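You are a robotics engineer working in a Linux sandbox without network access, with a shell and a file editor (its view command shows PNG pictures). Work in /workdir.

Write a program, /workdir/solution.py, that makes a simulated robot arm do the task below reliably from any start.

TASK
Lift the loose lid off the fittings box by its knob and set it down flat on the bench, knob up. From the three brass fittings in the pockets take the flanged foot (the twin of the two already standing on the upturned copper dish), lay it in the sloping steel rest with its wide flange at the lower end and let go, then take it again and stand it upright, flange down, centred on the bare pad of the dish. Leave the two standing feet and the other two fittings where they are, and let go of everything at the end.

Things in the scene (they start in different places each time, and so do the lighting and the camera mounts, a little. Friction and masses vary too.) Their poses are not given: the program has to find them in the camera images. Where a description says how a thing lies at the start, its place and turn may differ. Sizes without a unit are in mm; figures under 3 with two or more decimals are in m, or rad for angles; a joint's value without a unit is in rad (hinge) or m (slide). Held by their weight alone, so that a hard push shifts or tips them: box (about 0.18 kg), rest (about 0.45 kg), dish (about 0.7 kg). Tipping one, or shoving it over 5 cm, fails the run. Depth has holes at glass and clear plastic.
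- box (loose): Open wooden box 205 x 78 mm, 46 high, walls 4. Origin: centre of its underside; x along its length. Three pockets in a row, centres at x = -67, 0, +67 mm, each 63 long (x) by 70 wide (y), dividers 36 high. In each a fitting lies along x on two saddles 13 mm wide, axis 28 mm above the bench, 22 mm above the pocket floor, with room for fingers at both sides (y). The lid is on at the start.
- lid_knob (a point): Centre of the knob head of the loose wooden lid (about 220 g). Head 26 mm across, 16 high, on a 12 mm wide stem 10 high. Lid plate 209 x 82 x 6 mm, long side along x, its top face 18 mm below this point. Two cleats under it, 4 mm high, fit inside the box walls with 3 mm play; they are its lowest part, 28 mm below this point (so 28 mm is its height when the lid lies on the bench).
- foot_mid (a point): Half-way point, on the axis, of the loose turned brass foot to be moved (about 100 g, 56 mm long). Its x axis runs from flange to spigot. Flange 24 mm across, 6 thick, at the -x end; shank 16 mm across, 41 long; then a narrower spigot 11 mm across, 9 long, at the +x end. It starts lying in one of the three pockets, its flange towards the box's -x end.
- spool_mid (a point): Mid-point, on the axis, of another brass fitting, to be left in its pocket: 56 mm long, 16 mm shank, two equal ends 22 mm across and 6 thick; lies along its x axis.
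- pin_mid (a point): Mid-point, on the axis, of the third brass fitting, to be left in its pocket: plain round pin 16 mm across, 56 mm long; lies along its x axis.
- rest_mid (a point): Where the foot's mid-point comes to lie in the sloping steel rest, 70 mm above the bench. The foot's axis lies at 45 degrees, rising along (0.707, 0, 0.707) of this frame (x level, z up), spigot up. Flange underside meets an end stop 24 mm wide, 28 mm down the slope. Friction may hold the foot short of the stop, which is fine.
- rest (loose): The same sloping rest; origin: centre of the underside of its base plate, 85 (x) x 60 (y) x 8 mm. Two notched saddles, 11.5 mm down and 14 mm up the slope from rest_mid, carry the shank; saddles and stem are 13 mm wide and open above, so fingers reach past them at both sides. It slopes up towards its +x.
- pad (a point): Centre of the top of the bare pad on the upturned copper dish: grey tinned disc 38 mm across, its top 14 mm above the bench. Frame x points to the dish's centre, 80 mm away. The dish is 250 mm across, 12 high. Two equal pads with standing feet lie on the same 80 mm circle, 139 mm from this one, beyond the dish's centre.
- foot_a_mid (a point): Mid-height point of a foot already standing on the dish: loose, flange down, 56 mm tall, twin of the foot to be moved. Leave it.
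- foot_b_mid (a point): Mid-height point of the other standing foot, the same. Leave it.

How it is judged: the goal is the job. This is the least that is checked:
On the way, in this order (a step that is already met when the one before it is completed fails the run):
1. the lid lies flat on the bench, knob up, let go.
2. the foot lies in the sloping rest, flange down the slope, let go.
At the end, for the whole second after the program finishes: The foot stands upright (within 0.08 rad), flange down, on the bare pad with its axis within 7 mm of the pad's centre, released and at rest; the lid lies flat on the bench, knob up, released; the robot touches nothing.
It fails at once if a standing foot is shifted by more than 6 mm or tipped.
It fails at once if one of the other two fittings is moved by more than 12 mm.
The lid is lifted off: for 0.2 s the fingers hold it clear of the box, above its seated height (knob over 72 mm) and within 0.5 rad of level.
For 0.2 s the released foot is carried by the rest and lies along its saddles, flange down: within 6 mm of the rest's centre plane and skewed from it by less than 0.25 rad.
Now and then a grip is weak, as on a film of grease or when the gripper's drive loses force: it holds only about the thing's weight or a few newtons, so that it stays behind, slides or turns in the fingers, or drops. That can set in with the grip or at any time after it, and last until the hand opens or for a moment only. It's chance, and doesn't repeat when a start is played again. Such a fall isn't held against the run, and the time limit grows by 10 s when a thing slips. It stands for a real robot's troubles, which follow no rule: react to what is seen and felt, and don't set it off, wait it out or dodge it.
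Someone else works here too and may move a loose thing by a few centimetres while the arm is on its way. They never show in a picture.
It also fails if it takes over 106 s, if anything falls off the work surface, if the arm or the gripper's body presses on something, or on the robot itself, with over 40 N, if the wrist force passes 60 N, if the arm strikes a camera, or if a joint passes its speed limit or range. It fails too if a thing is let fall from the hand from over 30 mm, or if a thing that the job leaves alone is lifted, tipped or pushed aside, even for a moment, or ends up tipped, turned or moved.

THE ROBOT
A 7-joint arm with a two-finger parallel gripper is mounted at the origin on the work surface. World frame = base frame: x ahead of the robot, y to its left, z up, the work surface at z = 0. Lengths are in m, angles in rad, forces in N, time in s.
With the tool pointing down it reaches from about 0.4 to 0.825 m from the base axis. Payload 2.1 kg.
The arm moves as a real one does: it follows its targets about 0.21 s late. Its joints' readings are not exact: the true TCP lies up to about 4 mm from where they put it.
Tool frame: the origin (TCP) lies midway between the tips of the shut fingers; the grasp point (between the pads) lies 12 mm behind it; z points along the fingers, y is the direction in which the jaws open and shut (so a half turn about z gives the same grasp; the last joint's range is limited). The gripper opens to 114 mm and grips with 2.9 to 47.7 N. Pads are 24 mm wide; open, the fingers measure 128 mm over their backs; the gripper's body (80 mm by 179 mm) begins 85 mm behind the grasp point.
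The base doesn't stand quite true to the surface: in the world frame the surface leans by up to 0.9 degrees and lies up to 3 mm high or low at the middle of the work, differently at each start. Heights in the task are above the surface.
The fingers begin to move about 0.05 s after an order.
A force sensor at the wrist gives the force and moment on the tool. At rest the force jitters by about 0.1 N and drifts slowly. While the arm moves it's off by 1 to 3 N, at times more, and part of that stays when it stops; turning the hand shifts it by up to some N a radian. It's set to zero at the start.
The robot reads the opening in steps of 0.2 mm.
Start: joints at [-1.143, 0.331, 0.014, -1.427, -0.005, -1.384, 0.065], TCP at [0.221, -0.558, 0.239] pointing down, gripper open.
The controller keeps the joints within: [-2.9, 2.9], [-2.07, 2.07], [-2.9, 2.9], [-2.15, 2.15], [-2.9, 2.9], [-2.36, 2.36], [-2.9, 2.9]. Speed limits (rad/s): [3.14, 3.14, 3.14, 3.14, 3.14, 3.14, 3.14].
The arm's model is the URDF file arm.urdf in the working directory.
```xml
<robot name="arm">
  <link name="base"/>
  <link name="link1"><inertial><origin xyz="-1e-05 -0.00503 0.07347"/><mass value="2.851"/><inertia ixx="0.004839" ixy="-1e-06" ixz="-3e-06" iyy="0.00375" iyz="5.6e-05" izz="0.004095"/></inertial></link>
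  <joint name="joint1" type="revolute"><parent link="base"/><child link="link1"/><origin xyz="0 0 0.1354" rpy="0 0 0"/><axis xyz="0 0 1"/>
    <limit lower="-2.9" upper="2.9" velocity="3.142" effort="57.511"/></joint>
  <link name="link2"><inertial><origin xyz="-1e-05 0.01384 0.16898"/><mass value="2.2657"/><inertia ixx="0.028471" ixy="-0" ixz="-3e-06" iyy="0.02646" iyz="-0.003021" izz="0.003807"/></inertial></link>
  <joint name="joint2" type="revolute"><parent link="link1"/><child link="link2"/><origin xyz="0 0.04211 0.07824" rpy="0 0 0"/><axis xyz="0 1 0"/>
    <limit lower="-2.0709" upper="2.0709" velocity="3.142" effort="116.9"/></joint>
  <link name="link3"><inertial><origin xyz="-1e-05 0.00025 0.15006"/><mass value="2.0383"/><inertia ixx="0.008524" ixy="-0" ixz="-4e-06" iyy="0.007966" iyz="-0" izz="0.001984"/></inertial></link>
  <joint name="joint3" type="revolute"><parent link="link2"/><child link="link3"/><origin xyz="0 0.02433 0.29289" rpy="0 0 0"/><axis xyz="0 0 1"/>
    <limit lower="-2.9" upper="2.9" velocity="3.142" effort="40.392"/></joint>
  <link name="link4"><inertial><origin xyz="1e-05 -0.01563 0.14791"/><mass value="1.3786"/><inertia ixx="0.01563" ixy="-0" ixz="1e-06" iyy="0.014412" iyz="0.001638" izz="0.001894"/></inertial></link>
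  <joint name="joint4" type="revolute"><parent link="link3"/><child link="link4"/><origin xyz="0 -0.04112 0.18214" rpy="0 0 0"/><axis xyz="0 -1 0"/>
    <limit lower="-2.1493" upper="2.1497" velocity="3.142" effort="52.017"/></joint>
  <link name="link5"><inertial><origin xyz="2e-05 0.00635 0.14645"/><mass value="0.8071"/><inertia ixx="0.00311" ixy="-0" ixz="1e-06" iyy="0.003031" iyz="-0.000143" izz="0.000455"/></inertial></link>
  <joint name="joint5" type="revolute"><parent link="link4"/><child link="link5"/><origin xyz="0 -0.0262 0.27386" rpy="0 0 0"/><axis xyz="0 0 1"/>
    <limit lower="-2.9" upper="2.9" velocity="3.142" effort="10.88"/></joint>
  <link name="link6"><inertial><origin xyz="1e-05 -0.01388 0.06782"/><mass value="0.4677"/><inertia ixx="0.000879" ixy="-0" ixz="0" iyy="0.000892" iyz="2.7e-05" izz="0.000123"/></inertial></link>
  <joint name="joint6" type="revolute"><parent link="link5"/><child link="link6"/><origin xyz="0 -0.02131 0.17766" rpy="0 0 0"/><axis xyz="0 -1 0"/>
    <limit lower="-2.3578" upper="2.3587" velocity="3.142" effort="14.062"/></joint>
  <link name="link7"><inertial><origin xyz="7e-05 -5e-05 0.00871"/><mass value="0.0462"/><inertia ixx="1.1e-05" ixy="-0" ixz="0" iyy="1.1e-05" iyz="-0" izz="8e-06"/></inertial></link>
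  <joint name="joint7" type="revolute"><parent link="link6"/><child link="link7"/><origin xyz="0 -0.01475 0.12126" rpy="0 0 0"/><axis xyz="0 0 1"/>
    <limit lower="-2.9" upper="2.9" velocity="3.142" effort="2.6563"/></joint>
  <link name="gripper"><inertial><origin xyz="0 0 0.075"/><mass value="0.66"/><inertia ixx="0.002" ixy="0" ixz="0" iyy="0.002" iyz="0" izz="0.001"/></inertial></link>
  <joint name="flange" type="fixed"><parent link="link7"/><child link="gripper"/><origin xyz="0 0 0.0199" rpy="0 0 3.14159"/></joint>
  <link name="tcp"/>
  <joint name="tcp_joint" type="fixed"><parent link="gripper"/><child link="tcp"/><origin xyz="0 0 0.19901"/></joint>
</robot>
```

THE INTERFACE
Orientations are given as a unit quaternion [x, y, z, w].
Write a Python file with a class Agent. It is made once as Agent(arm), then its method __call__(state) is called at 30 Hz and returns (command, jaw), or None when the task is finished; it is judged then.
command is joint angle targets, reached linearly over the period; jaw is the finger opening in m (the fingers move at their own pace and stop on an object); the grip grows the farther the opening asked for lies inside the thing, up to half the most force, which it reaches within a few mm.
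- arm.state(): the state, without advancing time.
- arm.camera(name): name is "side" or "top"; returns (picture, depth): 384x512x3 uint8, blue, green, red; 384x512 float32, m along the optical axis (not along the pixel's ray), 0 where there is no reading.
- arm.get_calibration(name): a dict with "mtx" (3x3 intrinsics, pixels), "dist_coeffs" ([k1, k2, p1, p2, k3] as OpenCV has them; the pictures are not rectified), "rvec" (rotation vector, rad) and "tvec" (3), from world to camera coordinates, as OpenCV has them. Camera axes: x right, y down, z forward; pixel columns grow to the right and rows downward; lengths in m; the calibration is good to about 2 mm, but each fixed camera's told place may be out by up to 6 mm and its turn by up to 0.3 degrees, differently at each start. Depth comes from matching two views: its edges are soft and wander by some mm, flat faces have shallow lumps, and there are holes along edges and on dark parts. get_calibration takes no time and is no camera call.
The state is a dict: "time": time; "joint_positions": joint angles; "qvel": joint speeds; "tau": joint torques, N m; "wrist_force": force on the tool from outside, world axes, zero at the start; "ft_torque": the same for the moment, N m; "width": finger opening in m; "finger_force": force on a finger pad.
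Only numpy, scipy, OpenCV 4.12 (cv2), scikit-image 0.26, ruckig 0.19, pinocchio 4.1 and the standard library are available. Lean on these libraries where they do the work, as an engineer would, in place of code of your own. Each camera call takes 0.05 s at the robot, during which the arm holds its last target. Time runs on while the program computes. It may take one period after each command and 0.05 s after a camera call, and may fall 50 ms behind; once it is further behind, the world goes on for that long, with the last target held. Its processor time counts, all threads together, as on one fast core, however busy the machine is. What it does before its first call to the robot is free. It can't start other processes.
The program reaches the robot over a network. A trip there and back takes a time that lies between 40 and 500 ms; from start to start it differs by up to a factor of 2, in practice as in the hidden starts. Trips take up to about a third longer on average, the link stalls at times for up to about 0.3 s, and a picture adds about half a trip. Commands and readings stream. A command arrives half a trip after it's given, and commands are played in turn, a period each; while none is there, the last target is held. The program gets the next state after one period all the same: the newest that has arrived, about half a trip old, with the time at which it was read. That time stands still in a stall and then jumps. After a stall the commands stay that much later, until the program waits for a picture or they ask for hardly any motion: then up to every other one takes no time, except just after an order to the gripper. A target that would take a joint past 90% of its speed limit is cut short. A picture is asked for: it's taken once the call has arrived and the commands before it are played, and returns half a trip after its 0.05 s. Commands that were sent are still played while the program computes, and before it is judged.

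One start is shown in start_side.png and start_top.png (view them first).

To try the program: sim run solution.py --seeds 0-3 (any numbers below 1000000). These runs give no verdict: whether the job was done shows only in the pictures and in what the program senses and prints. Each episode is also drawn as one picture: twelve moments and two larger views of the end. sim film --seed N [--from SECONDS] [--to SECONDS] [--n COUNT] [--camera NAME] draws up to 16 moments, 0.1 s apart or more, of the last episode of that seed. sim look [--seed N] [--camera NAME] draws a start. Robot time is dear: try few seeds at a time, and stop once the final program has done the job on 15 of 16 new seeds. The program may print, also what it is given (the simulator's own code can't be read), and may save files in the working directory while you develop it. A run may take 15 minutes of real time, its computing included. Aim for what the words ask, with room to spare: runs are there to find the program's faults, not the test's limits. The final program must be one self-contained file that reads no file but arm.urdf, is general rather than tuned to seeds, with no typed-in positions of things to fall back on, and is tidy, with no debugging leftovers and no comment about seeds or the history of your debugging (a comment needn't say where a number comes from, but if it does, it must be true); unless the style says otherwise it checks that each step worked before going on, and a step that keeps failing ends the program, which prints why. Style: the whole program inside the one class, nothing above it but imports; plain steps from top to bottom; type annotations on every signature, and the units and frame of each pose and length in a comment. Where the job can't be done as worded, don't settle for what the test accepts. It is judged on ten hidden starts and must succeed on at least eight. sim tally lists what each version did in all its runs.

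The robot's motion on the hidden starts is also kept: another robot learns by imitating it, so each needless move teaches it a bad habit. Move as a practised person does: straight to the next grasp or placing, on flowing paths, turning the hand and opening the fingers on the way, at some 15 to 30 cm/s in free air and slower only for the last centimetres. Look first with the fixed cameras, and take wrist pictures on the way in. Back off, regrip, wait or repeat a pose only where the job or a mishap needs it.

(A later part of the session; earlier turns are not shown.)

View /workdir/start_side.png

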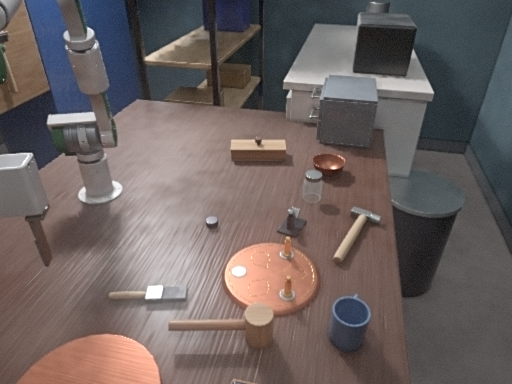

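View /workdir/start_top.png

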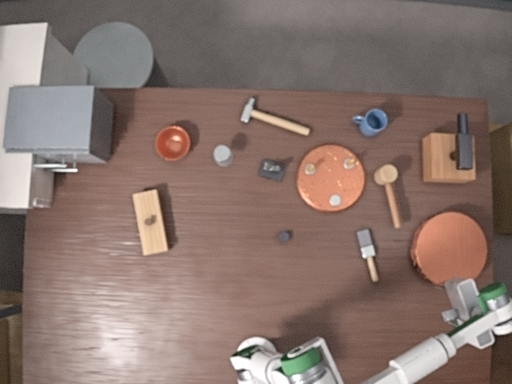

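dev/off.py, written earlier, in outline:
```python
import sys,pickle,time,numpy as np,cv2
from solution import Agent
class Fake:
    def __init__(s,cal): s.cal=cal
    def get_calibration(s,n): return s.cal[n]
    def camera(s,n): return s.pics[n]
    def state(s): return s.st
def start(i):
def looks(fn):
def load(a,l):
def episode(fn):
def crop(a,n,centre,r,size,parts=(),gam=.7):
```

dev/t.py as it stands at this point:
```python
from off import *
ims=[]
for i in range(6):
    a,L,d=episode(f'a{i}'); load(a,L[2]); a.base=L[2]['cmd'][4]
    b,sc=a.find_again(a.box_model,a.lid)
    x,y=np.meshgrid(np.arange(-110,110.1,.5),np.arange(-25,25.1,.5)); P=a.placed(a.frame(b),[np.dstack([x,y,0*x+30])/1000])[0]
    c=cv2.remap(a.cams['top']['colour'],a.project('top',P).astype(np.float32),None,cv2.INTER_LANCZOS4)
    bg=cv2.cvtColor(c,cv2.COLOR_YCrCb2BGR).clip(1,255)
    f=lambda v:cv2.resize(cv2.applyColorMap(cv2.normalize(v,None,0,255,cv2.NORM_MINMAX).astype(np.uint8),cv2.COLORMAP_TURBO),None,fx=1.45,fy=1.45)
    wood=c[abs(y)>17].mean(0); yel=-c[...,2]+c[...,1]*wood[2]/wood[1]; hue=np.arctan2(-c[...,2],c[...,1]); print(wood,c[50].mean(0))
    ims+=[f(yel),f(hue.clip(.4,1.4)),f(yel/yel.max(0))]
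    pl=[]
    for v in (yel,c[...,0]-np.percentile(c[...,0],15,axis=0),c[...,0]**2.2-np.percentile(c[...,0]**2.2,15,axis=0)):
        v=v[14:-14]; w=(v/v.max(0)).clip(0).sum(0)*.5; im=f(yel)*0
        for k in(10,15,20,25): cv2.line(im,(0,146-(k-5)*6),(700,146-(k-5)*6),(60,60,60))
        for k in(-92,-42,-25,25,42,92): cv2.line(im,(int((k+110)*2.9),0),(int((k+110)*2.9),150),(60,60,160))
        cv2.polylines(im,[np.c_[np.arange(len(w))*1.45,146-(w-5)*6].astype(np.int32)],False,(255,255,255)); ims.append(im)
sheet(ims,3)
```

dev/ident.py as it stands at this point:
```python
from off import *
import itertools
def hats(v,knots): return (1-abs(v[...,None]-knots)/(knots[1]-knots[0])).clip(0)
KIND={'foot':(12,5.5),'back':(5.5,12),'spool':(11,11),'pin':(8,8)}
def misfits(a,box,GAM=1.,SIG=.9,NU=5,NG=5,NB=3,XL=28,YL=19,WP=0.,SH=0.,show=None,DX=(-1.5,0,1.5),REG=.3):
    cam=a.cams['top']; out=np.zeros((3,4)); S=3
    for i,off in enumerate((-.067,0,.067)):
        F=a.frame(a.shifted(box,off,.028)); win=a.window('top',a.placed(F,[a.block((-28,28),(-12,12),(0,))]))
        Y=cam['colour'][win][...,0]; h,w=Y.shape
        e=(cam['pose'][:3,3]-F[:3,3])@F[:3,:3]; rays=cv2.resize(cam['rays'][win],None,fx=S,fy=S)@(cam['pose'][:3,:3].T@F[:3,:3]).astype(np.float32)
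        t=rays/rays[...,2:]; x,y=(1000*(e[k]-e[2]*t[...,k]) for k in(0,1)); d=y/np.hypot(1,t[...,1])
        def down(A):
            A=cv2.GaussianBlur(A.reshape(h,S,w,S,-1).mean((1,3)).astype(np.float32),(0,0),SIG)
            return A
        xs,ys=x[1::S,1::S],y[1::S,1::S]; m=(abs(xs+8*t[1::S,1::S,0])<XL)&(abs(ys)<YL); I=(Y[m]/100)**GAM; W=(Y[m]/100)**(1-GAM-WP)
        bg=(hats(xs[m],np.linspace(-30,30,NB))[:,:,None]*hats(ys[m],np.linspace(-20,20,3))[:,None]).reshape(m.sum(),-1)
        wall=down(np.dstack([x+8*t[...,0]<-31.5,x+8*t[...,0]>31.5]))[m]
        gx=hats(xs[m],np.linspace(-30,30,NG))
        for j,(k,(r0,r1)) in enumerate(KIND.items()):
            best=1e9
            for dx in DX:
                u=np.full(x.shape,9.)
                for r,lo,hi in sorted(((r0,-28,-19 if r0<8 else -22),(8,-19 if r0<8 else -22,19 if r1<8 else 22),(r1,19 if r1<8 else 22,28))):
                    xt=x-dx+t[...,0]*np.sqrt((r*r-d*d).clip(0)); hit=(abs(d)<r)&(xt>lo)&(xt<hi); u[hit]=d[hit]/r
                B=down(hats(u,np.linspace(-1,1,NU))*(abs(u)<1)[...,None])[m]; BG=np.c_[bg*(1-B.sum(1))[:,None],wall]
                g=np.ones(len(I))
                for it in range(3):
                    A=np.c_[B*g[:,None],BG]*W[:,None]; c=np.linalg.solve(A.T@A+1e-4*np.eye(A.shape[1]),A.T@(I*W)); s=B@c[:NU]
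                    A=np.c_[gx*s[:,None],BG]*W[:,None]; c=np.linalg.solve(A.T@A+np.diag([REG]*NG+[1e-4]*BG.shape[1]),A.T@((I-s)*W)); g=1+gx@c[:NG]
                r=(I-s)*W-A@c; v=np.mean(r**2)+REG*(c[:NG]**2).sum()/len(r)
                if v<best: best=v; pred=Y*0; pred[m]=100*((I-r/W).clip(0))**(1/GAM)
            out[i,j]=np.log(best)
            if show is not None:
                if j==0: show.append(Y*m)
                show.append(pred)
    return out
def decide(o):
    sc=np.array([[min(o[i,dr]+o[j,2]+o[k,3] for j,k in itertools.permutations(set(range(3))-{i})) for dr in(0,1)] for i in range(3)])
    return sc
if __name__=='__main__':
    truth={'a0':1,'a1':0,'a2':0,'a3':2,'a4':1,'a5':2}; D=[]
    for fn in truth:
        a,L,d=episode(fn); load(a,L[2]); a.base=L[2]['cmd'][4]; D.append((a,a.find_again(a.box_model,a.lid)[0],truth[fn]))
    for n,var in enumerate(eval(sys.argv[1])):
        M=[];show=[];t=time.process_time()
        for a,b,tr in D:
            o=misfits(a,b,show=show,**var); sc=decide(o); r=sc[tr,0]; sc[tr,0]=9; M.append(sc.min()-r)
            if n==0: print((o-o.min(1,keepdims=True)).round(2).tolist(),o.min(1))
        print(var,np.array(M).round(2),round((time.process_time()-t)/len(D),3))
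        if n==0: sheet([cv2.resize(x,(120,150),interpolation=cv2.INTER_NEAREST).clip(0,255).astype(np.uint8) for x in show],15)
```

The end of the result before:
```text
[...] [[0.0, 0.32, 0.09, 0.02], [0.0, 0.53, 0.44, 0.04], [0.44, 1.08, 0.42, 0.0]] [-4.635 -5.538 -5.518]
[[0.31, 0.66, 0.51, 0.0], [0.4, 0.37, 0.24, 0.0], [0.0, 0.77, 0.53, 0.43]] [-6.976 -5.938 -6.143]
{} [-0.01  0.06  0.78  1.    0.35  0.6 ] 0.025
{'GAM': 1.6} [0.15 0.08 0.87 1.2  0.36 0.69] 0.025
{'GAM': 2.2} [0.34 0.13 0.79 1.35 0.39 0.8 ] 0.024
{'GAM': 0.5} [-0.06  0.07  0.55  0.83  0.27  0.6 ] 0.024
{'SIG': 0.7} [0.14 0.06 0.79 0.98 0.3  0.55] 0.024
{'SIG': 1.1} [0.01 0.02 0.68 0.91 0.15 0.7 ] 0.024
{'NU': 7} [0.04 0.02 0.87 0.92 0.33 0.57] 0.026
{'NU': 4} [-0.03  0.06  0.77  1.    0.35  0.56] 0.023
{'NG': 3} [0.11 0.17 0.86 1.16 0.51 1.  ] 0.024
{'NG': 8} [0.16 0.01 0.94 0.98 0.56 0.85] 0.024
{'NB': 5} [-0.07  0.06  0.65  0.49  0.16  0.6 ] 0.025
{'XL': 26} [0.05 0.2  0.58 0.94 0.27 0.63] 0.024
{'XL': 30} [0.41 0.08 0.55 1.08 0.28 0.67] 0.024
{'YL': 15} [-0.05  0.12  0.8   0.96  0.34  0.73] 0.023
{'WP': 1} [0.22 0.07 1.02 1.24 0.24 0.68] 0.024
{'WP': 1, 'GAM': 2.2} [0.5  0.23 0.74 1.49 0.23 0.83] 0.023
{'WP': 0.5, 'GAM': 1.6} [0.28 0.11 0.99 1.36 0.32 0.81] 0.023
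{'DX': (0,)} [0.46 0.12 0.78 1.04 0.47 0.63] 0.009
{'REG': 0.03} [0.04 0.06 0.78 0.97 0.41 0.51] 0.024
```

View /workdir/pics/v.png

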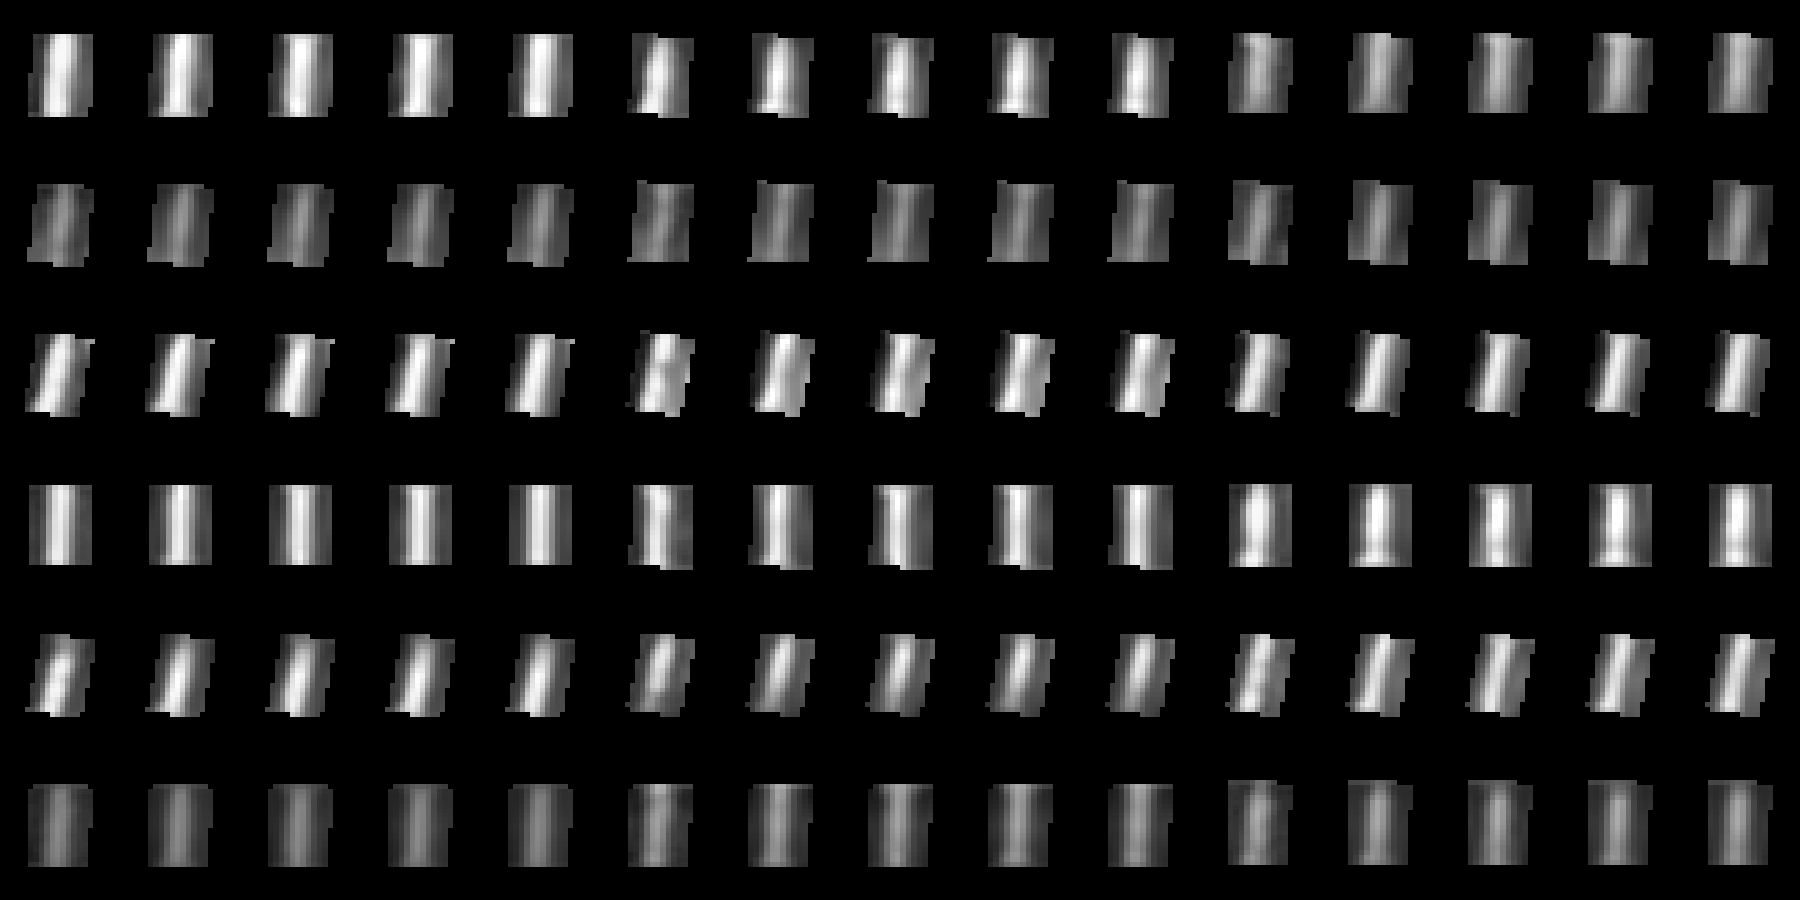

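```bash
cd /workdir; export OMP_NUM_THREADS=1; cat > dev/t.py <<'E'
from off import *
from scipy.optimize import least_squares
from scipy.special import ndtr
from scipy.ndimage import gaussian_filter1d
im=np.zeros((900,1600,3),np.uint8)
for n in('top','side'):
  for j,i in enumerate((1,2,4,6,9,11,12,13)):
    a=start(i); a.survey(); c=a.arm.cal[n]; raw=a.arm.pics[n][0].astype(np.float32)@np.float32([.114,.587,.299])
    v,u=np.mgrid[:384,:512]; uv=cv2.undistortPoints(np.stack([u,v],-1).reshape(-1,1,2).astype(float),c['mtx'],c['dist_coeffs'],P=c['mtx'])[:,0]
    p,q=a.project(n,a.placed(a.frame(a.lid),[np.array([[.03,.041,.052],[.095,.041,.052]]) if n=='side' else np.array([[-.09,.041,.052],[.09,.041,.052]])])[0]); t=(q-p)/np.linalg.norm(q-p); s=(uv-p)@t; d=(uv-p)@[-t[1],t[0]]
    m=(s>0)&(s<np.linalg.norm(q-p))&(abs(d)<5); d=d[m]; s=s[m]-s[m].mean(); Y=raw.ravel()[m]; g=np.arange(-12,12,.05)
    def f(x,d=d,s=s):
        L=(x[0]**2.2+(x[1]**2.2-x[0]**2.2)*ndtr(g/x[3]))**(1/2.2); L=L+x[4]*(L-gaussian_filter1d(L,x[5]/.05,mode='nearest')); return np.interp(d-x[2]-x[6]*s,g,L)
    r=least_squares(lambda x:f(x)-Y,[Y[d<-3].mean(),Y[d>3].mean(),0,.8,.5,1.5,0]); print(n,i,r.x,np.std(r.fun))
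    if n=='top':
        for dd,y in zip(d-r.x[6]*s,Y): cv2.circle(im,(int(200+400*(j%4)+dd*38),int(440+450*(j//4)-y*1.7)),1,(255,255,255))
cv2.imwrite('pics/v.png',im)
E
python dev/t.py
```

```text
top 1 [100.366 206.939   0.237   1.146   6.431   0.631  -0.001] 8.32789243135321
Traceback (most recent call last):
  File "/workdir/dev/t.py", line 14, in <module>
    r=least_squares(lambda x:f(x)-Y,[Y[d<-3].mean(),Y[d>3].mean(),0,.8,.5,1.5,0]); print(n,i,r.x,np.std(r.fun))
  File "/workdir/dev/t.py", line 14, in <lambda>
    r=least_squares(lambda x:f(x)-Y,[Y[d<-3].mean(),Y[d>3].mean(),0,.8,.5,1.5,0]); print(n,i,r.x,np.std(r.fun))
                             ~^^^
  File "/workdir/dev/t.py", line 13, in f
    L=(x[0]**2.2+(x[1]**2.2-x[0]**2.2)*ndtr(g/x[3]))**(1/2.2); L=L+x[4]*(L-gaussian_filter1d(L,x[5]/.05,mode='nearest')); return np.interp(d-x[2]-x[6]*s,g,L)
                                                                           ~~~~~~~~~~~~~~~~~^^^^^^^^^^^^^^^^^^^^^^^^^^^
ValueError: Radius must be a nonnegative integer.
```

```bash
cd /workdir; export OMP_NUM_THREADS=1; sed -i 's/0,.8,.5,1.5,0\]); print/0,.8,.5,1.5,0],bounds=([0,0,-3,.2,0,1.,-1],[300,300,3,2,3,2.5,1])); print/' dev/t.py; python dev/t.py
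```

View /workdir/pics/v.png

```text
top 1 [100.534 206.595   0.209   1.07    2.514   1.     -0.001] 8.329172734458542
top 2 [104.832 225.771   0.277   1.189   2.207   1.      0.006] 13.389254356851854
top 4 [149.857 199.871  -0.522   1.027   1.802   2.386   0.003] 4.696683037696592
top 6 [108.999 206.116   0.142   1.047   1.948   1.      0.004] 4.86117496526911
top 9 [ 84.144 184.422   0.386   1.131   2.26    1.     -0.002] 8.915907765824706
top 11 [111.354 195.942   0.144   1.063   2.622   1.     -0.006] 4.391036245794678
top 12 [ 49.817 155.39   -0.087   1.047   1.493   1.      0.008] 10.4371394628081
top 13 [ 95.867 176.727   0.229   1.127   2.782   1.     -0.006] 3.4144756387748703
side 1 [119.044 232.776  -0.313   0.774   0.672   1.372   0.007] 3.78394941615063
side 2 [115.661 231.751  -0.244   0.812   0.676   1.779   0.016] 22.21338931071293
side 4 [158.453 204.826  -0.118   0.645   0.      1.007   0.01 ] 8.036609976486343
side 6 [ 94.757 178.265  -0.231   0.77    0.679   2.5     0.009] 5.520782745052716
side 9 [141.327 213.974  -0.278   0.752   0.729   2.5    -0.002] 5.2773870102385825
side 11 [139.113 200.669  -0.321   0.684   0.618   1.     -0.008] 6.385382347860216
side 12 [ 68.508 205.747  -0.059   0.735   0.416   1.661  -0.002] 4.354281078173886
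side 13 [128.527 217.937  -0.23    0.75    0.309   2.167  -0.003] 3.092464216893801
```

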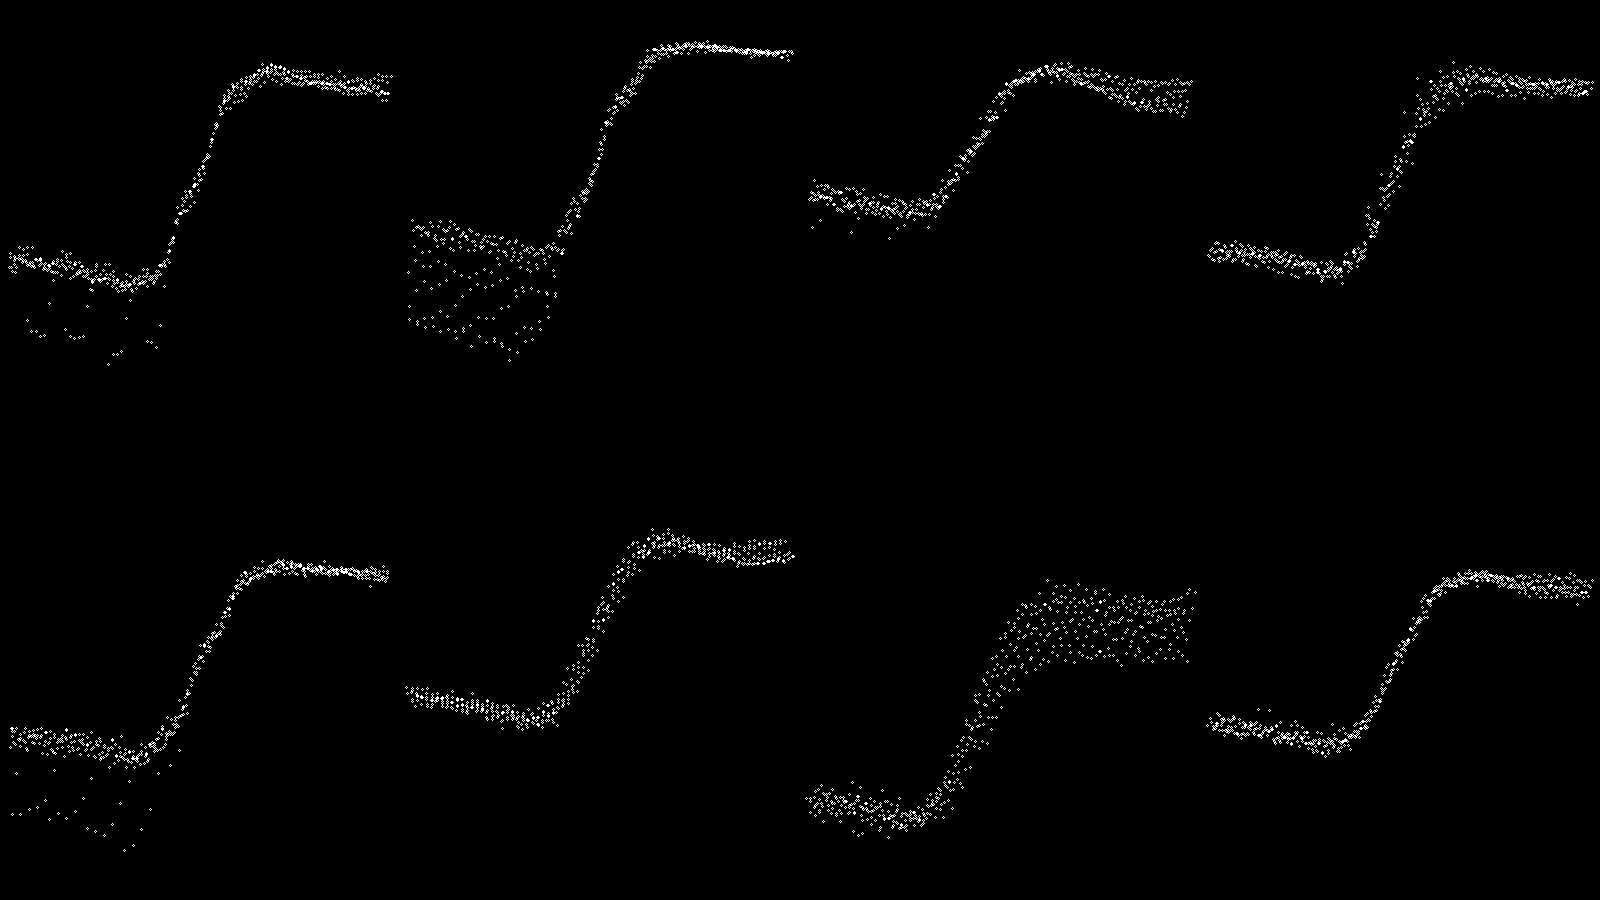

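```bash
cd /workdir; export OMP_NUM_THREADS=1; python - <<'E'
t=open('dev/ident.py').read()
t=t.replace("REG=.3):","REG=.3,UA=0,US=1.5,PRE=.5):").replace("GAM=1.,","GAM=2.2,").replace("NG=5","NG=4").replace("DX=(-1.5,0,1.5)","DX=(0,)")
t=t.replace("out=np.zeros((3,4)); S=3","""out=np.zeros((3,4)); S=3
    Y0=cv2.remap(a.arm.pics['top'][0].astype(np.float32)@np.float32([.114,.587,.299]),*cam['maps'],cv2.INTER_CUBIC); YY=Y0
    for _ in range(4): YY=(Y0+UA*cv2.GaussianBlur(YY,(0,0),US))/(1+UA)
    if PRE: YY=cv2.GaussianBlur(YY,(0,0),PRE)""")
t=t.replace("Y=cam['colour'][win][...,0]; h,w","Y=YY[win].clip(5,255); h,w")
t=t.replace("I=(Y[m]/100)**GAM; W=(Y[m]/100)**(1-GAM-WP)","tone=lambda Y:(Y/100)**GAM/(1-SH*(Y/255)**4); I=tone(Y[m]); W=GAM*.01/(tone(Y[m]+.5)-tone(Y[m]-.5))*(Y[m]/100)**-WP")
t=t.replace("M.append(sc.min()-r)","M.append(sc.min()-r); R.append(o.min(1).mean())").replace("M=[];show","R=[];M=[];show").replace("np.array(M).round(2),","np.array(M).round(2),np.mean(M).round(2),np.mean(R).round(2),")
open('dev/ident.py','w').write(t)
E
python dev/ident.py "[dict(UA=u,SIG=s,SH=h,PRE=p) for p in (0,) for u,s in ((0,.7),(0,.85),(.7,.85),(.7,1.),(1.4,1.),(1.4,1.2)) for h in (0,.5,.8)]+[dict(UA=.7,SIG=1.,SH=.5,PRE=0,**k) for k in (dict(NU=7),dict(NG=6),dict(XL=30),dict(XL=32),dict(XL=26),dict(YL=15),dict(WP=.5),dict(NB=2),dict(DX=(-1,)),dict(DX=(1,)),dict(US=1),dict(US=2.2))]"
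```

```text
[[1.13, 1.2, 1.02, 0.0], [0.0, 0.84, 0.36, 0.39], [1.0, 0.23, 0.0, 0.52]] [-3.162 -2.818 -4.203]
[[0.0, 0.6, 0.34, 0.16], [0.2, 0.19, 0.0, 0.08], [0.07, 0.2, 0.1, 0.0]] [-4.164 -4.084 -3.873]
[[0.0, 1.38, 0.96, 0.63], [0.37, 1.05, 0.59, 0.0], [0.45, 0.73, 0.0, 0.15]] [-2.833 -2.602 -3.235]
[[0.8, 1.21, 0.73, 0.0], [0.65, 0.54, 0.0, 0.21], [0.0, 1.55, 1.04, 0.73]] [-4.079 -3.244 -3.122]
[[0.1, 0.26, 0.02, 0.0], [0.0, 0.85, 0.59, 0.19], [0.67, 1.36, 0.81, 0.0]] [-2.724 -3.583 -3.679]
[[0.58, 0.77, 0.56, 0.0], [0.32, 0.23, 0.01, 0.0], [0.0, 1.01, 0.65, 0.58]] [-5.032 -3.562 -4.25 ]
{'UA': 0, 'SIG': 0.7, 'SH': 0, 'PRE': 0} [0.59 0.23 1.   1.53 0.67 0.88] 0.82 -3.57 0.012
{'UA': 0, 'SIG': 0.7, 'SH': 0.5, 'PRE': 0} [0.62 0.21 0.85 1.45 0.52 0.85] 0.75 -3.7 0.012
{'UA': 0, 'SIG': 0.7, 'SH': 0.8, 'PRE': 0} [0.54 0.19 0.79 1.01 0.46 0.83] 0.64 -3.7 0.011
{'UA': 0, 'SIG': 0.85, 'SH': 0, 'PRE': 0} [0.49 0.19 0.75 1.3  0.58 0.85] 0.69 -3.6 0.012
{'UA': 0, 'SIG': 0.85, 'SH': 0.5, 'PRE': 0} [0.5  0.17 0.69 0.97 0.4  0.81] 0.59 -3.7 0.012
{'UA': 0, 'SIG': 0.85, 'SH': 0.8, 'PRE': 0} [0.41 0.16 0.6  0.63 0.25 0.79] 0.47 -3.67 0.012
{'UA': 0.7, 'SIG': 0.85, 'SH': 0, 'PRE': 0} [0.49 0.09 0.86 1.36 0.55 0.81] 0.69 -4.37 0.012
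{'UA': 0.7, 'SIG': 0.85, 'SH': 0.5, 'PRE': 0} [0.52 0.08 0.83 1.47 0.42 0.78] 0.68 -4.48 0.012
{'UA': 0.7, 'SIG': 0.85, 'SH': 0.8, 'PRE': 0} [0.49 0.07 0.8  1.21 0.35 0.77] 0.61 -4.46 0.012
{'UA': 0.7, 'SIG': 1.0, 'SH': 0, 'PRE': 0} [0.39 0.07 0.7  1.14 0.41 0.79] 0.59 -4.4 0.012
{'UA': 0.7, 'SIG': 1.0, 'SH': 0.5, 'PRE': 0} [0.41 0.06 0.73 1.1  0.29 0.76] 0.56 -4.5 0.012
{'UA': 0.7, 'SIG': 1.0, 'SH': 0.8, 'PRE': 0} [0.36 0.06 0.68 0.82 0.2  0.75] 0.48 -4.45 0.012
{'UA': 1.4, 'SIG': 1.0, 'SH': 0, 'PRE': 0} [0.37 0.02 0.79 1.16 0.42 0.77] 0.59 -4.91 0.012
{'UA': 1.4, 'SIG': 1.0, 'SH': 0.5, 'PRE': 0} [0.4  0.01 0.81 1.25 0.31 0.75] 0.59 -5.0 0.012
{'UA': 1.4, 'SIG': 1.0, 'SH': 0.8, 'PRE': 0} [0.39 0.01 0.8  1.15 0.25 0.74] 0.56 -5.0 0.013
{'UA': 1.4, 'SIG': 1.2, 'SH': 0, 'PRE': 0} [0.29 0.01 0.72 0.89 0.09 0.72] 0.45 -4.95 0.012
{'UA': 1.4, 'SIG': 1.2, 'SH': 0.5, 'PRE': 0} [0.3  0.   0.78 0.98 0.02 0.7 ] 0.46 -5.02 0.012
{'UA': 1.4, 'SIG': 1.2, 'SH': 0.8, 'PRE': 0} [ 0.27 -0.    0.74  0.89 -0.01  0.68] 0.43 -4.97 0.012
{'UA': 0.7, 'SIG': 1.0, 'SH': 0.5, 'PRE': 0, 'NU': 7} [0.3  0.02 0.65 1.2  0.25 0.7 ] 0.52 -4.52 0.013
{'UA': 0.7, 'SIG': 1.0, 'SH': 0.5, 'PRE': 0, 'NG': 6} [0.55 0.08 0.8  1.18 0.21 0.87] 0.62 -4.66 0.012
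{'UA': 0.7, 'SIG': 1.0, 'SH': 0.5, 'PRE': 0, 'XL': 30} [0.69 0.07 0.65 1.24 0.27 0.78] 0.62 -4.45 0.011
{'UA': 0.7, 'SIG': 1.0, 'SH': 0.5, 'PRE': 0, 'XL': 32} [0.8  0.08 0.72 1.26 0.23 0.73] 0.64 -4.41 0.012
{'UA': 0.7, 'SIG': 1.0, 'SH': 0.5, 'PRE': 0, 'XL': 26} [0.45 0.08 0.56 1.05 0.17 0.77] 0.51 -4.59 0.012
{'UA': 0.7, 'SIG': 1.0, 'SH': 0.5, 'PRE': 0, 'YL': 15} [0.38 0.1  0.95 1.11 0.32 0.73] 0.6 -4.53 0.012
{'UA': 0.7, 'SIG': 1.0, 'SH': 0.5, 'PRE': 0, 'WP': 0.5} [0.49 0.08 0.65 1.12 0.21 0.8 ] 0.56 -4.63 0.012
{'UA': 0.7, 'SIG': 1.0, 'SH': 0.5, 'PRE': 0, 'NB': 2} [0.45 0.07 0.64 1.15 0.25 0.7 ] 0.54 -4.3 0.012
{'UA': 0.7, 'SIG': 1.0, 'SH': 0.5, 'PRE': 0, 'DX': (-1,)} [0.46 0.01 0.67 1.2  0.28 0.79] 0.57 -4.45 0.012
{'UA': 0.7, 'SIG': 1.0, 'SH': 0.5, 'PRE': 0, 'DX': (1,)} [ 0.51  0.05  0.69  0.81 -0.01  0.65] 0.45 -4.44 0.012
{'UA': 0.7, 'SIG': 1.0, 'SH': 0.5, 'PRE': 0, 'US': 1} [0.41 0.08 0.7  0.96 0.24 0.77] 0.53 -4.25 0.012
{'UA': 0.7, 'SIG': 1.0, 'SH': 0.5, 'PRE': 0, 'US': 2.2} [0.4  0.07 0.7  1.11 0.3  0.77] 0.56 -4.65 0.012
```

```bash
cd /workdir; export OMP_NUM_THREADS=1; cat > dev/t.py <<'E'
from off import *
a=start(0)
def ik(p):
    az=np.arctan2(p[1],p[0]); q=np.array([az,.5,0,-1.4,0,-1.2,az-p[3]])
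    for _ in range(5): q=a.solve(np.array(p,float),q)
    return q,np.linalg.norm(a.hand_frame(q)[:3,3]-p[:3])
for x,y in((.44,-.1),(.44,.1),(.58,0),(.73,.13)):
  for yaw in(-.9,-1.57,-2.2):
    for t in(-.61,-.35,0,.35):
        q,e=ik([x,y,.066,yaw,t]); print(x,y,yaw,t,q.round(2),round(e,4))
for x,y in((.32,.22),(.70,.42)):
    for t in(0,.17,.44): q,e=ik([x,y,.022,0,t]); print(x,y,t,q.round(2),round(e,4))
d,L=looks('a5')
for x in d['calls']:
    if x[0]=='tick': st=x[1]
    if x[0]=='cmd' and 5.3<st['time']<11.5:
        a.base=x[4]; k=globals().get('k',0)+1
        if k%2: print(round(st['time'],2),(x[3][:3]*1000).round(1),(a.hand_frame(st['joint_positions'])[:3,3]*1000).round(1),st['wrist_force'].round(1),round(st['width']*1000,1),round(st['finger_force'],1),x[2])
E
python dev/t.py
```

```text
0.44 -0.1 -0.9 -0.61 [ 0.1   0.06  0.   -2.31 -4.08  0.64  4.88] 0.0
0.44 -0.1 -0.9 -0.35 [ 0.07  0.06  0.   -2.28 -0.48 -0.65  1.33] 0.0
0.44 -0.1 -0.9 0 [-0.14  0.19  0.   -2.03 -0.   -0.92  0.76] 0.0
0.44 -0.1 -0.9 0.35 [-0.29  0.39  0.   -1.79  0.21 -1.25  0.51] 0.0
0.44 -0.1 -1.57 -0.61 [ 0.28  0.29  0.   -2.14 -0.7  -1.03  2.31] 0.0
0.44 -0.1 -1.57 -0.35 [ 0.11  0.2   0.   -2.11 -0.44 -0.92  1.97] 0.0
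0.44 -0.1 -1.57 0 [-0.14  0.19  0.   -2.03  0.   -0.92  1.43] 0.0
0.44 -0.1 -1.57 0.35 [-0.39  0.29  0.   -1.93  0.37 -1.09  0.98] 0.0
0.44 -0.1 -2.2 -0.61 [ 0.16  0.47  0.   -1.85 -0.43 -1.32  2.58] 0.0
0.44 -0.1 -2.2 -0.35 [ 0.06  0.33  0.   -1.93 -0.3  -1.13  2.42] 0.0
0.44 -0.1 -2.2 0 [-0.14  0.19  0.   -2.03 -0.   -0.92  2.06] 0.0
0.44 -0.1 -2.2 0.35 [-0.4   0.16  0.   -2.09  0.46 -0.86  1.5 ] 0.0
0.44 0.1 -0.9 -0.61 [ 0.73  0.21  0.   -2.24 -0.81 -0.91  2.22] 0.0
0.44 0.1 -0.9 -0.35 [ 0.56  0.15  0.   -2.17 -0.48 -0.83  1.79] 0.0
0.44 0.1 -0.9 0 [ 0.31  0.19  0.   -2.03 -0.   -0.92  1.21] 0.0
0.44 0.1 -0.9 0.35 [ 0.09  0.33  0.   -1.87  0.32 -1.15  0.82] 0.0
0.44 0.1 -1.57 -0.61 [ 0.65  0.42  0.   -1.92 -0.5  -1.24  2.5 ] 0.0
0.44 0.1 -1.57 -0.35 [ 0.53  0.29  0.   -1.98 -0.34 -1.07  2.3 ] 0.0
0.44 0.1 -1.57 0 [ 0.31  0.19  0.   -2.03 -0.   -0.92  1.88] 0.0
0.44 0.1 -1.57 0.35 [ 0.04  0.2   0.   -2.04  0.44 -0.93  1.34] 0.0
0.44 0.1 -2.2 -0.61 [ 0.49  0.56  0.   -1.68 -0.25 -1.47  2.79] 0.0
0.44 0.1 -2.2 -0.35 [ 0.43  0.39  0.   -1.83 -0.18 -1.24  2.72] 0.0
0.44 0.1 -2.2 0 [ 0.31  0.19  0.   -2.03  0.   -0.92  2.51] 0.0
0.44 0.1 -2.2 0.35 [ 0.11  0.07  0.   -2.2   0.42 -0.67  2.  ] 0.0
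0.58 0 -0.9 -0.61 [ 0.37  0.34  0.   -2.07 -0.91 -0.76  1.96] 0.0
0.58 0 -0.9 -0.35 [ 0.24  0.34  0.   -1.93 -0.46 -0.78  1.46] 0.0
0.58 0 -0.9 0 [ 0.06  0.43  0.   -1.71  0.   -1.01  0.96] 0.0
0.58 0 -0.9 0.35 [-0.08  0.59  0.   -1.47  0.26 -1.33  0.72] 0.0
0.58 0 -1.57 -0.61 [ 0.37  0.56  0.   -1.71 -0.61 -1.2   2.26] 0.0
0.58 0 -1.57 -0.35 [ 0.26  0.47  0.   -1.72 -0.39 -1.07  2.03] 0.0
0.58 0 -1.57 0 [ 0.06  0.43  0.   -1.71  0.   -1.01  1.63] 0.0
0.58 0 -1.57 0.35 [-0.14  0.47  0.   -1.66  0.39 -1.1   1.23] 0.0
0.58 0 -2.2 -0.61 [ 0.27  0.73  0.   -1.38 -0.36 -1.53  2.58] 0.0
0.58 0 -2.2 -0.35 [ 0.2   0.59  0.   -1.52 -0.24 -1.3   2.5 ] 0.0
0.58 0 -2.2 0 [ 0.06  0.43  0.   -1.71  0.   -1.01  2.26] 0.0
0.58 0 -2.2 0.35 [-0.12  0.34  0.   -1.85  0.42 -0.82  1.81] 0.0
0.73 0.13 -0.9 -0.61 [ 0.48  0.66  0.   -1.54 -0.75 -0.96  1.83] 0.0
0.73 0.13 -0.9 -0.35 [ 0.37  0.66  0.   -1.41 -0.4  -1.    1.48] 0.0
0.73 0.13 -0.9 0 [ 0.23  0.73  0.   -1.2   0.   -1.21  1.13] 0.0
0.73 0.13 -0.9 0.35 [ 0.09  0.89  0.   -0.94  0.29 -1.51  0.94] 0.0
0.73 0.13 -1.57 -0.61 [ 0.46  0.91  0.   -1.06 -0.54 -1.48  2.17] 0.0
0.73 0.13 -1.57 -0.35 [ 0.37  0.81  0.   -1.13 -0.33 -1.34  2.04] 0.0
0.73 0.13 -1.57 0 [ 0.23  0.73  0.   -1.2  -0.   -1.21  1.8 ] 0.0
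0.73 0.13 -1.57 0.35 [ 0.07  0.73  0.   -1.23  0.38 -1.19  1.49] 0.0
0.73 0.13 -2.2 -0.61 [ 0.37  1.2   0.   -0.5  -0.34 -1.96  2.52] 0.0
0.73 0.13 -2.2 -0.35 [ 0.32  0.96  0.   -0.85 -0.2  -1.62  2.54] 0.0
0.73 0.13 -2.2 0 [ 0.23  0.73  0.   -1.2  -0.   -1.21  2.43] 0.0
0.73 0.13 -2.2 0.35 [ 0.11  0.6   0.   -1.46  0.34 -0.88  2.12] 0.0
0.32 0.22 0 [ 0.7   0.15  0.   -2.22  0.   -0.78  0.7 ] 0.0
0.32 0.22 0.17 [ 0.61  0.24  0.   -2.1   0.12 -0.94  0.53] 0.0
0.32 0.22 0.44 [ 0.51  0.42  0.   -1.92  0.23 -1.21  0.39] 0.0
0.7 0.42 0 [ 0.59  0.94  0.   -0.93  0.   -1.27  0.59] 0.0
0.7 0.42 0.17 [ 0.55  1.09  0.   -0.65  0.09 -1.55  0.54] 0.0
0.7 0.42 0.44 [ 0.5   1.49  0.    0.11  0.23 -2.14  0.58] 0.0247
5.47 [445.9 288.1 115. ] [445.9 288.  115.2] [-0.6 -1.4  0. ] 60.1 0.0 0.06
5.56 [446.  288.1 114.2] [445.9 288.  115.2] [-0.4 -1.4  0.1] 60.1 0.0 0.06
5.63 [446.2 288.3 112.1] [445.9 288.  115.2] [-0.6 -1.5 -0. ] 60.1 0.0 0.06
5.69 [446.6 288.6 108.3] [445.9 288.  115.2] [-0.6 -1.5 -0.1] 60.1 0.0 0.06
5.76 [447.2 289.1 103.1] [445.9 288.  115.1] [-0.5 -1.6 -0.1] 60.1 0.0 0.06
5.83 [447.7 289.5  97.3] [445.9 288.  115. ] [-0.6 -1.6  0.4] 60.1 0.0 0.06
5.89 [448.1 289.7  91.3] [445.9 288.  114.6] [-0.7 -1.5  0.3] 60.1 0.0 0.06
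5.97 [448.2 289.9  85.4] [446.2 288.3 113.5] [-1.  -1.5  0.4] 60.1 0.0 0.06
6.03 [448.3 289.9  79.4] [446.8 288.7 111.6] [-0.6 -1.5  0.2] 60.1 0.0 0.06
6.1 [448.3 289.9  73.4] [447.8 289.5 108. ] [-1.1 -1.1  0.2] 60.1 0.0 0.06
6.16 [448.3 289.9  67.7] [448.4 289.9 103.6] [-0.4 -1.2  0.3] 60.1 0.0 0.06
6.22 [448.3 289.9  63.1] [448.6 290.1  98.7] [-1.2 -1.3  0.2] 60.1 0.0 0.06
6.28 [448.3 289.9  60. ] [448.6 290.1  92.9] [-1.4 -1.1 -0. ] 60.1 0.0 0.06
6.36 [448.3 289.9  58.5] [448.5 290.1  86.2] [-0.1 -1.4 -0.3] 60.1 0.0 0.06
6.42 [448.3 289.9  58. ] [448.5 290.   80.2] [-0.5 -1.1 -0.7] 60.1 0.0 0.06
6.49 [448.3 289.9  58. ] [448.4 290.   74.5] [-0.2 -1.7 -0.5] 60.1 0.0 0.06
6.56 [448.3 289.9  58. ] [448.3 289.9  69.3] [-0.6 -2.2 -0.4] 60.1 0.0 0.06
6.61 [448.3 289.9  58. ] [448.3 289.9  66.1] [-0.6 -1.1 -0.9] 60.1 0.0 0.06
6.67 [448.3 289.9  58. ] [448.2 289.9  62.9] [-0.1 -1.5  0.3] 60.1 0.0 0.06
6.77 [448.3 289.9  58. ] [448.3 289.9  60.3] [-1.1 -1.7 -0. ] 60.1 0.0 0.0
6.83 [448.3 289.9  58. ] [448.3 289.9  59.4] [-0.7 -1.5 -0.2] 60.1 0.0 0.0
6.9 [448.3 289.9  58. ] [448.4 290.   58.8] [-0.8 -1.3 -0.3] 60.1 0.0 0.0
6.96 [448.3 289.9  58. ] [448.4 290.   58.5] [-0.7 -1.2 -0.1] 60.1 0.0 0.0
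7.02 [448.3 289.9  58. ] [448.4 290.   58.4] [-0.7 -1.2 -0.2] 58.5 0.0 0.0
7.1 [448.3 289.9  58. ] [448.4 290.   58.2] [-0.7 -1.3 -0.1] 49.6 0.0 0.0
7.16 [448.3 289.9  58. ] [448.4 290.   58.2] [-0.9 -1.3 -0.1] 42.2 0.0 0.0
7.23 [448.3 289.9  58. ] [448.4 290.   58.1] [-0.9 -1.4 -0.3] 32.2 0.0 0.0
7.3 [448.3 289.9  58. ] [447.7 289.1  58.1] [-1.2 -1.2 -0. ] 25.4 23.9 0.0
7.35 [448.3 289.9  58.4] [447.7 289.1  58.1] [-0.5 -1.8 -0.6] 25.4 23.9 0.0
7.4 [448.3 289.9  59.8] [447.7 289.2  58.1] [-0.7 -1.6 -0.4] 25.4 23.9 0.0
7.49 [448.3 289.9  63.1] [447.7 289.2  58.1] [-0.6 -1.5 -0.7] 25.4 23.9 0.0
7.57 [448.2 290.1  69.2] [447.7 289.2  58.1] [-0.8 -1.6 -0.5] 25.4 23.8 0.0
7.62 [447.1 291.2  77.8] [447.7 289.2  58.1] [-0.7 -1.5 -0.6] 25.4 23.9 0.0
7.7 [443.5 294.8  86.7] [447.7 289.2  58.1] [-0.7 -1.6 -0.6] 25.4 23.9 0.0
7.76 [436.3 302.1  93.5] [447.7 289.2  58.1] [-0.6 -1.5 -0.6] 25.4 23.9 0.0
7.83 [425.9 312.7  97.1] [447.5 289.4  58.3] [-0.9 -1.2 -3.2] 25.4 23.9 0.0
7.89 [413.4 325.3  98. ] [445.9 288.5  60.7] [-0.1 -1.1 -2.8] 25.4 23.9 0.0
7.97 [400.3 338.6  98. ] [443.6 287.5  67.6] [-0.6 -1.5 -2. ] 25.4 23.9 0.0
8.02 [387.2 351.9  98. ] [444.  288.7  73.4] [ 0.5 -0.6 -2.4] 25.4 23.9 0.0
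8.08 [374.1 365.1  98. ] [443.7 292.8  81.6] [ 0.7 -2.6 -1.6] 25.4 23.9 0.0
8.1 [361.  378.4  98. ] [443.2 294.4  83.4] [ 0.6 -1.1 -2.3] 25.4 23.8 0.0
8.1 [347.9 391.7  98. ] [443.2 294.4  83.4] [ 0.6 -1.1 -2.3] 25.4 23.8 0.0
8.26 [335.3 404.4  97.2] [421.6 316.9  94.8] [ 0.4  0.  -2.2] 25.4 23.8 0.0
8.35 [324.7 415.2  93.7] [405.8 337.4  97.9] [-0.6 -0.1 -1.6] 25.4 23.8 0.0
8.43 [317.2 422.7  85.6] [396.5 349.   99.2] [ 0.3 -1.8 -1.8] 25.4 23.9 0.0
8.5 [313.4 426.6  73.2] [387.8 355.9  99.4] [-0.2 -1.9 -1.8] 25.4 23.9 0.0
8.55 [312.2 427.8  59.2] [379.8 362.4  99.6] [ 1.  -0.4 -2.2] 25.4 23.9 0.0
8.62 [312. 428.  47.] [367.9 374.   99.6] [-0.2  0.5 -1.5] 25.4 23.9 0.0
8.69 [312. 428.  38.] [353.  390.   99.2] [ 0.8 -2.3 -3.9] 25.4 23.9 0.0
8.77 [312.  428.   31.5] [339.6 404.2  98.2] [ 0.8 -0.9 -1. ] 25.4 23.8 0.0
8.83 [312.  428.   26.9] [330.3 414.1  94.6] [-0.3 -0.4 -0.4] 25.4 23.8 0.0
8.9 [312.  428.   23.8] [323.3 422.2  87.2] [-0.8 -0.5 -0.6] 25.4 23.9 0.0
8.97 [312.  428.   22.4] [319.  427.1  76.5] [-0.5 -0.4 -1.4] 25.4 23.8 0.0
9.03 [312. 428.  22.] [315.8 428.9  66.6] [-1.7 -0.6 -1.6] 25.4 23.8 0.0
9.08 [312. 428.  22.] [313.9 429.7  57.3] [-1.6 -1.4 -1.2] 25.4 23.8 0.0
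9.16 [312. 428.  22.] [312.3 429.9  47. ] [-1.1 -1.  -1.1] 25.4 23.8 0.0
9.23 [312. 428.  22.] [311.6 429.5  38.3] [-1.2 -1.4 -2.1] 25.4 23.8 0.0
9.28 [312. 428.  22.] [311.3 429.2  33.8] [-1.3 -1.4 -2. ] 25.4 23.9 0.0
9.28 [312. 428.  22.] [311.3 429.2  33.8] [-1.3 -1.4 -2. ] 25.4 23.9 0.0
9.43 [312. 428.  22.] [311.6 428.5  25.8] [-1.  -1.  -2.3] 25.4 23.9 0.0
9.48 [312. 428.  22.] [311.7 428.4  24.6] [-1.1 -1.4 -1.9] 25.4 23.8 0.0
9.57 [312.  428.   21.5] [311.9 428.3  23.4] [-0.7 -1.4 -1.8] 25.4 23.8 0.0
9.62 [312.  428.   20.5] [311.9 428.3  23. ] [-0.7 -1.4 -1.4] 25.4 23.9 0.0
9.68 [312.  428.   19.5] [311.9 428.2  22.6] [-0.6 -1.4 -1.5] 25.4 23.9 0.0
9.77 [312.  428.   18.5] [311.9 428.2  22.4] [-0.5 -1.4 -1.6] 25.4 23.8 0.0
9.82 [312.  428.   17.5] [311.9 428.2  22.2] [-0.7 -1.1 -1.6] 25.4 23.9 0.0
9.88 [312.  428.   16.5] [312.  428.2  21.9] [-0.8 -1.  -1.6] 25.4 23.9 0.0
9.93 [312.  428.   15.5] [312.  428.2  21.6] [-0.5 -1.  -1.6] 25.4 23.9 0.0
10.03 [312.  428.   14.5] [311.9 428.1  20.3] [-0.7 -1.5 -1.6] 25.4 23.9 0.0
10.1 [312.  428.   13.5] [311.9 428.1  19.4] [-0.6 -1.1 -1.7] 25.4 23.8 0.0
10.17 [312.  428.   12.5] [311.9 428.   18.4] [-0.6 -1.2 -1.9] 25.4 23.8 0.0
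10.23 [312.  428.   11.5] [311.9 428.   17.5] [-0.2 -1.3 -2. ] 25.4 23.9 0.0
10.28 [312. 428.  11.] [311.9 428.   16.7] [-0.7 -1.8 -2.3] 25.4 23.8 0.0
10.37 [311.9 428.1  16. ] [311.9 428.1  16. ] [-1.4 -2.   3.9] 25.4 23.9 0.045
10.43 [311.9 428.1  16. ] [311.9 428.1  15.9] [-2.7 -3.   9.1] 25.4 23.8 0.045
10.5 [311.9 428.1  16. ] [311.9 428.1  15.9] [-3.9 -3.6 13.5] 25.4 23.9 0.045
10.56 [311.9 428.1  16. ] [312.  428.1  15.9] [-4.7 -4.7 16.7] 25.4 23.8 0.045
10.62 [311.9 428.1  16. ] [312.8 428.8  15.3] [-0.4 -1.8  0.1] 26.3 0.3 0.045
10.67 [311.9 428.1  16. ] [314.6 430.6  14.1] [ 0.6 -0.1 -0.7] 31.0 0.0 0.045
10.76 [311.9 428.1  16. ] [313.5 428.2  14.2] [ 0.  -0.9  0. ] 41.5 0.0 0.045
10.83 [311.9 428.1  16. ] [312.2 426.4  14.1] [-1.1 -1.4 -0. ] 44.3 0.0 0.045
10.89 [311.9 428.1  16. ] [312.3 427.   14.1] [-0.9 -1.5 -0.3] 44.7 0.0 0.045
```

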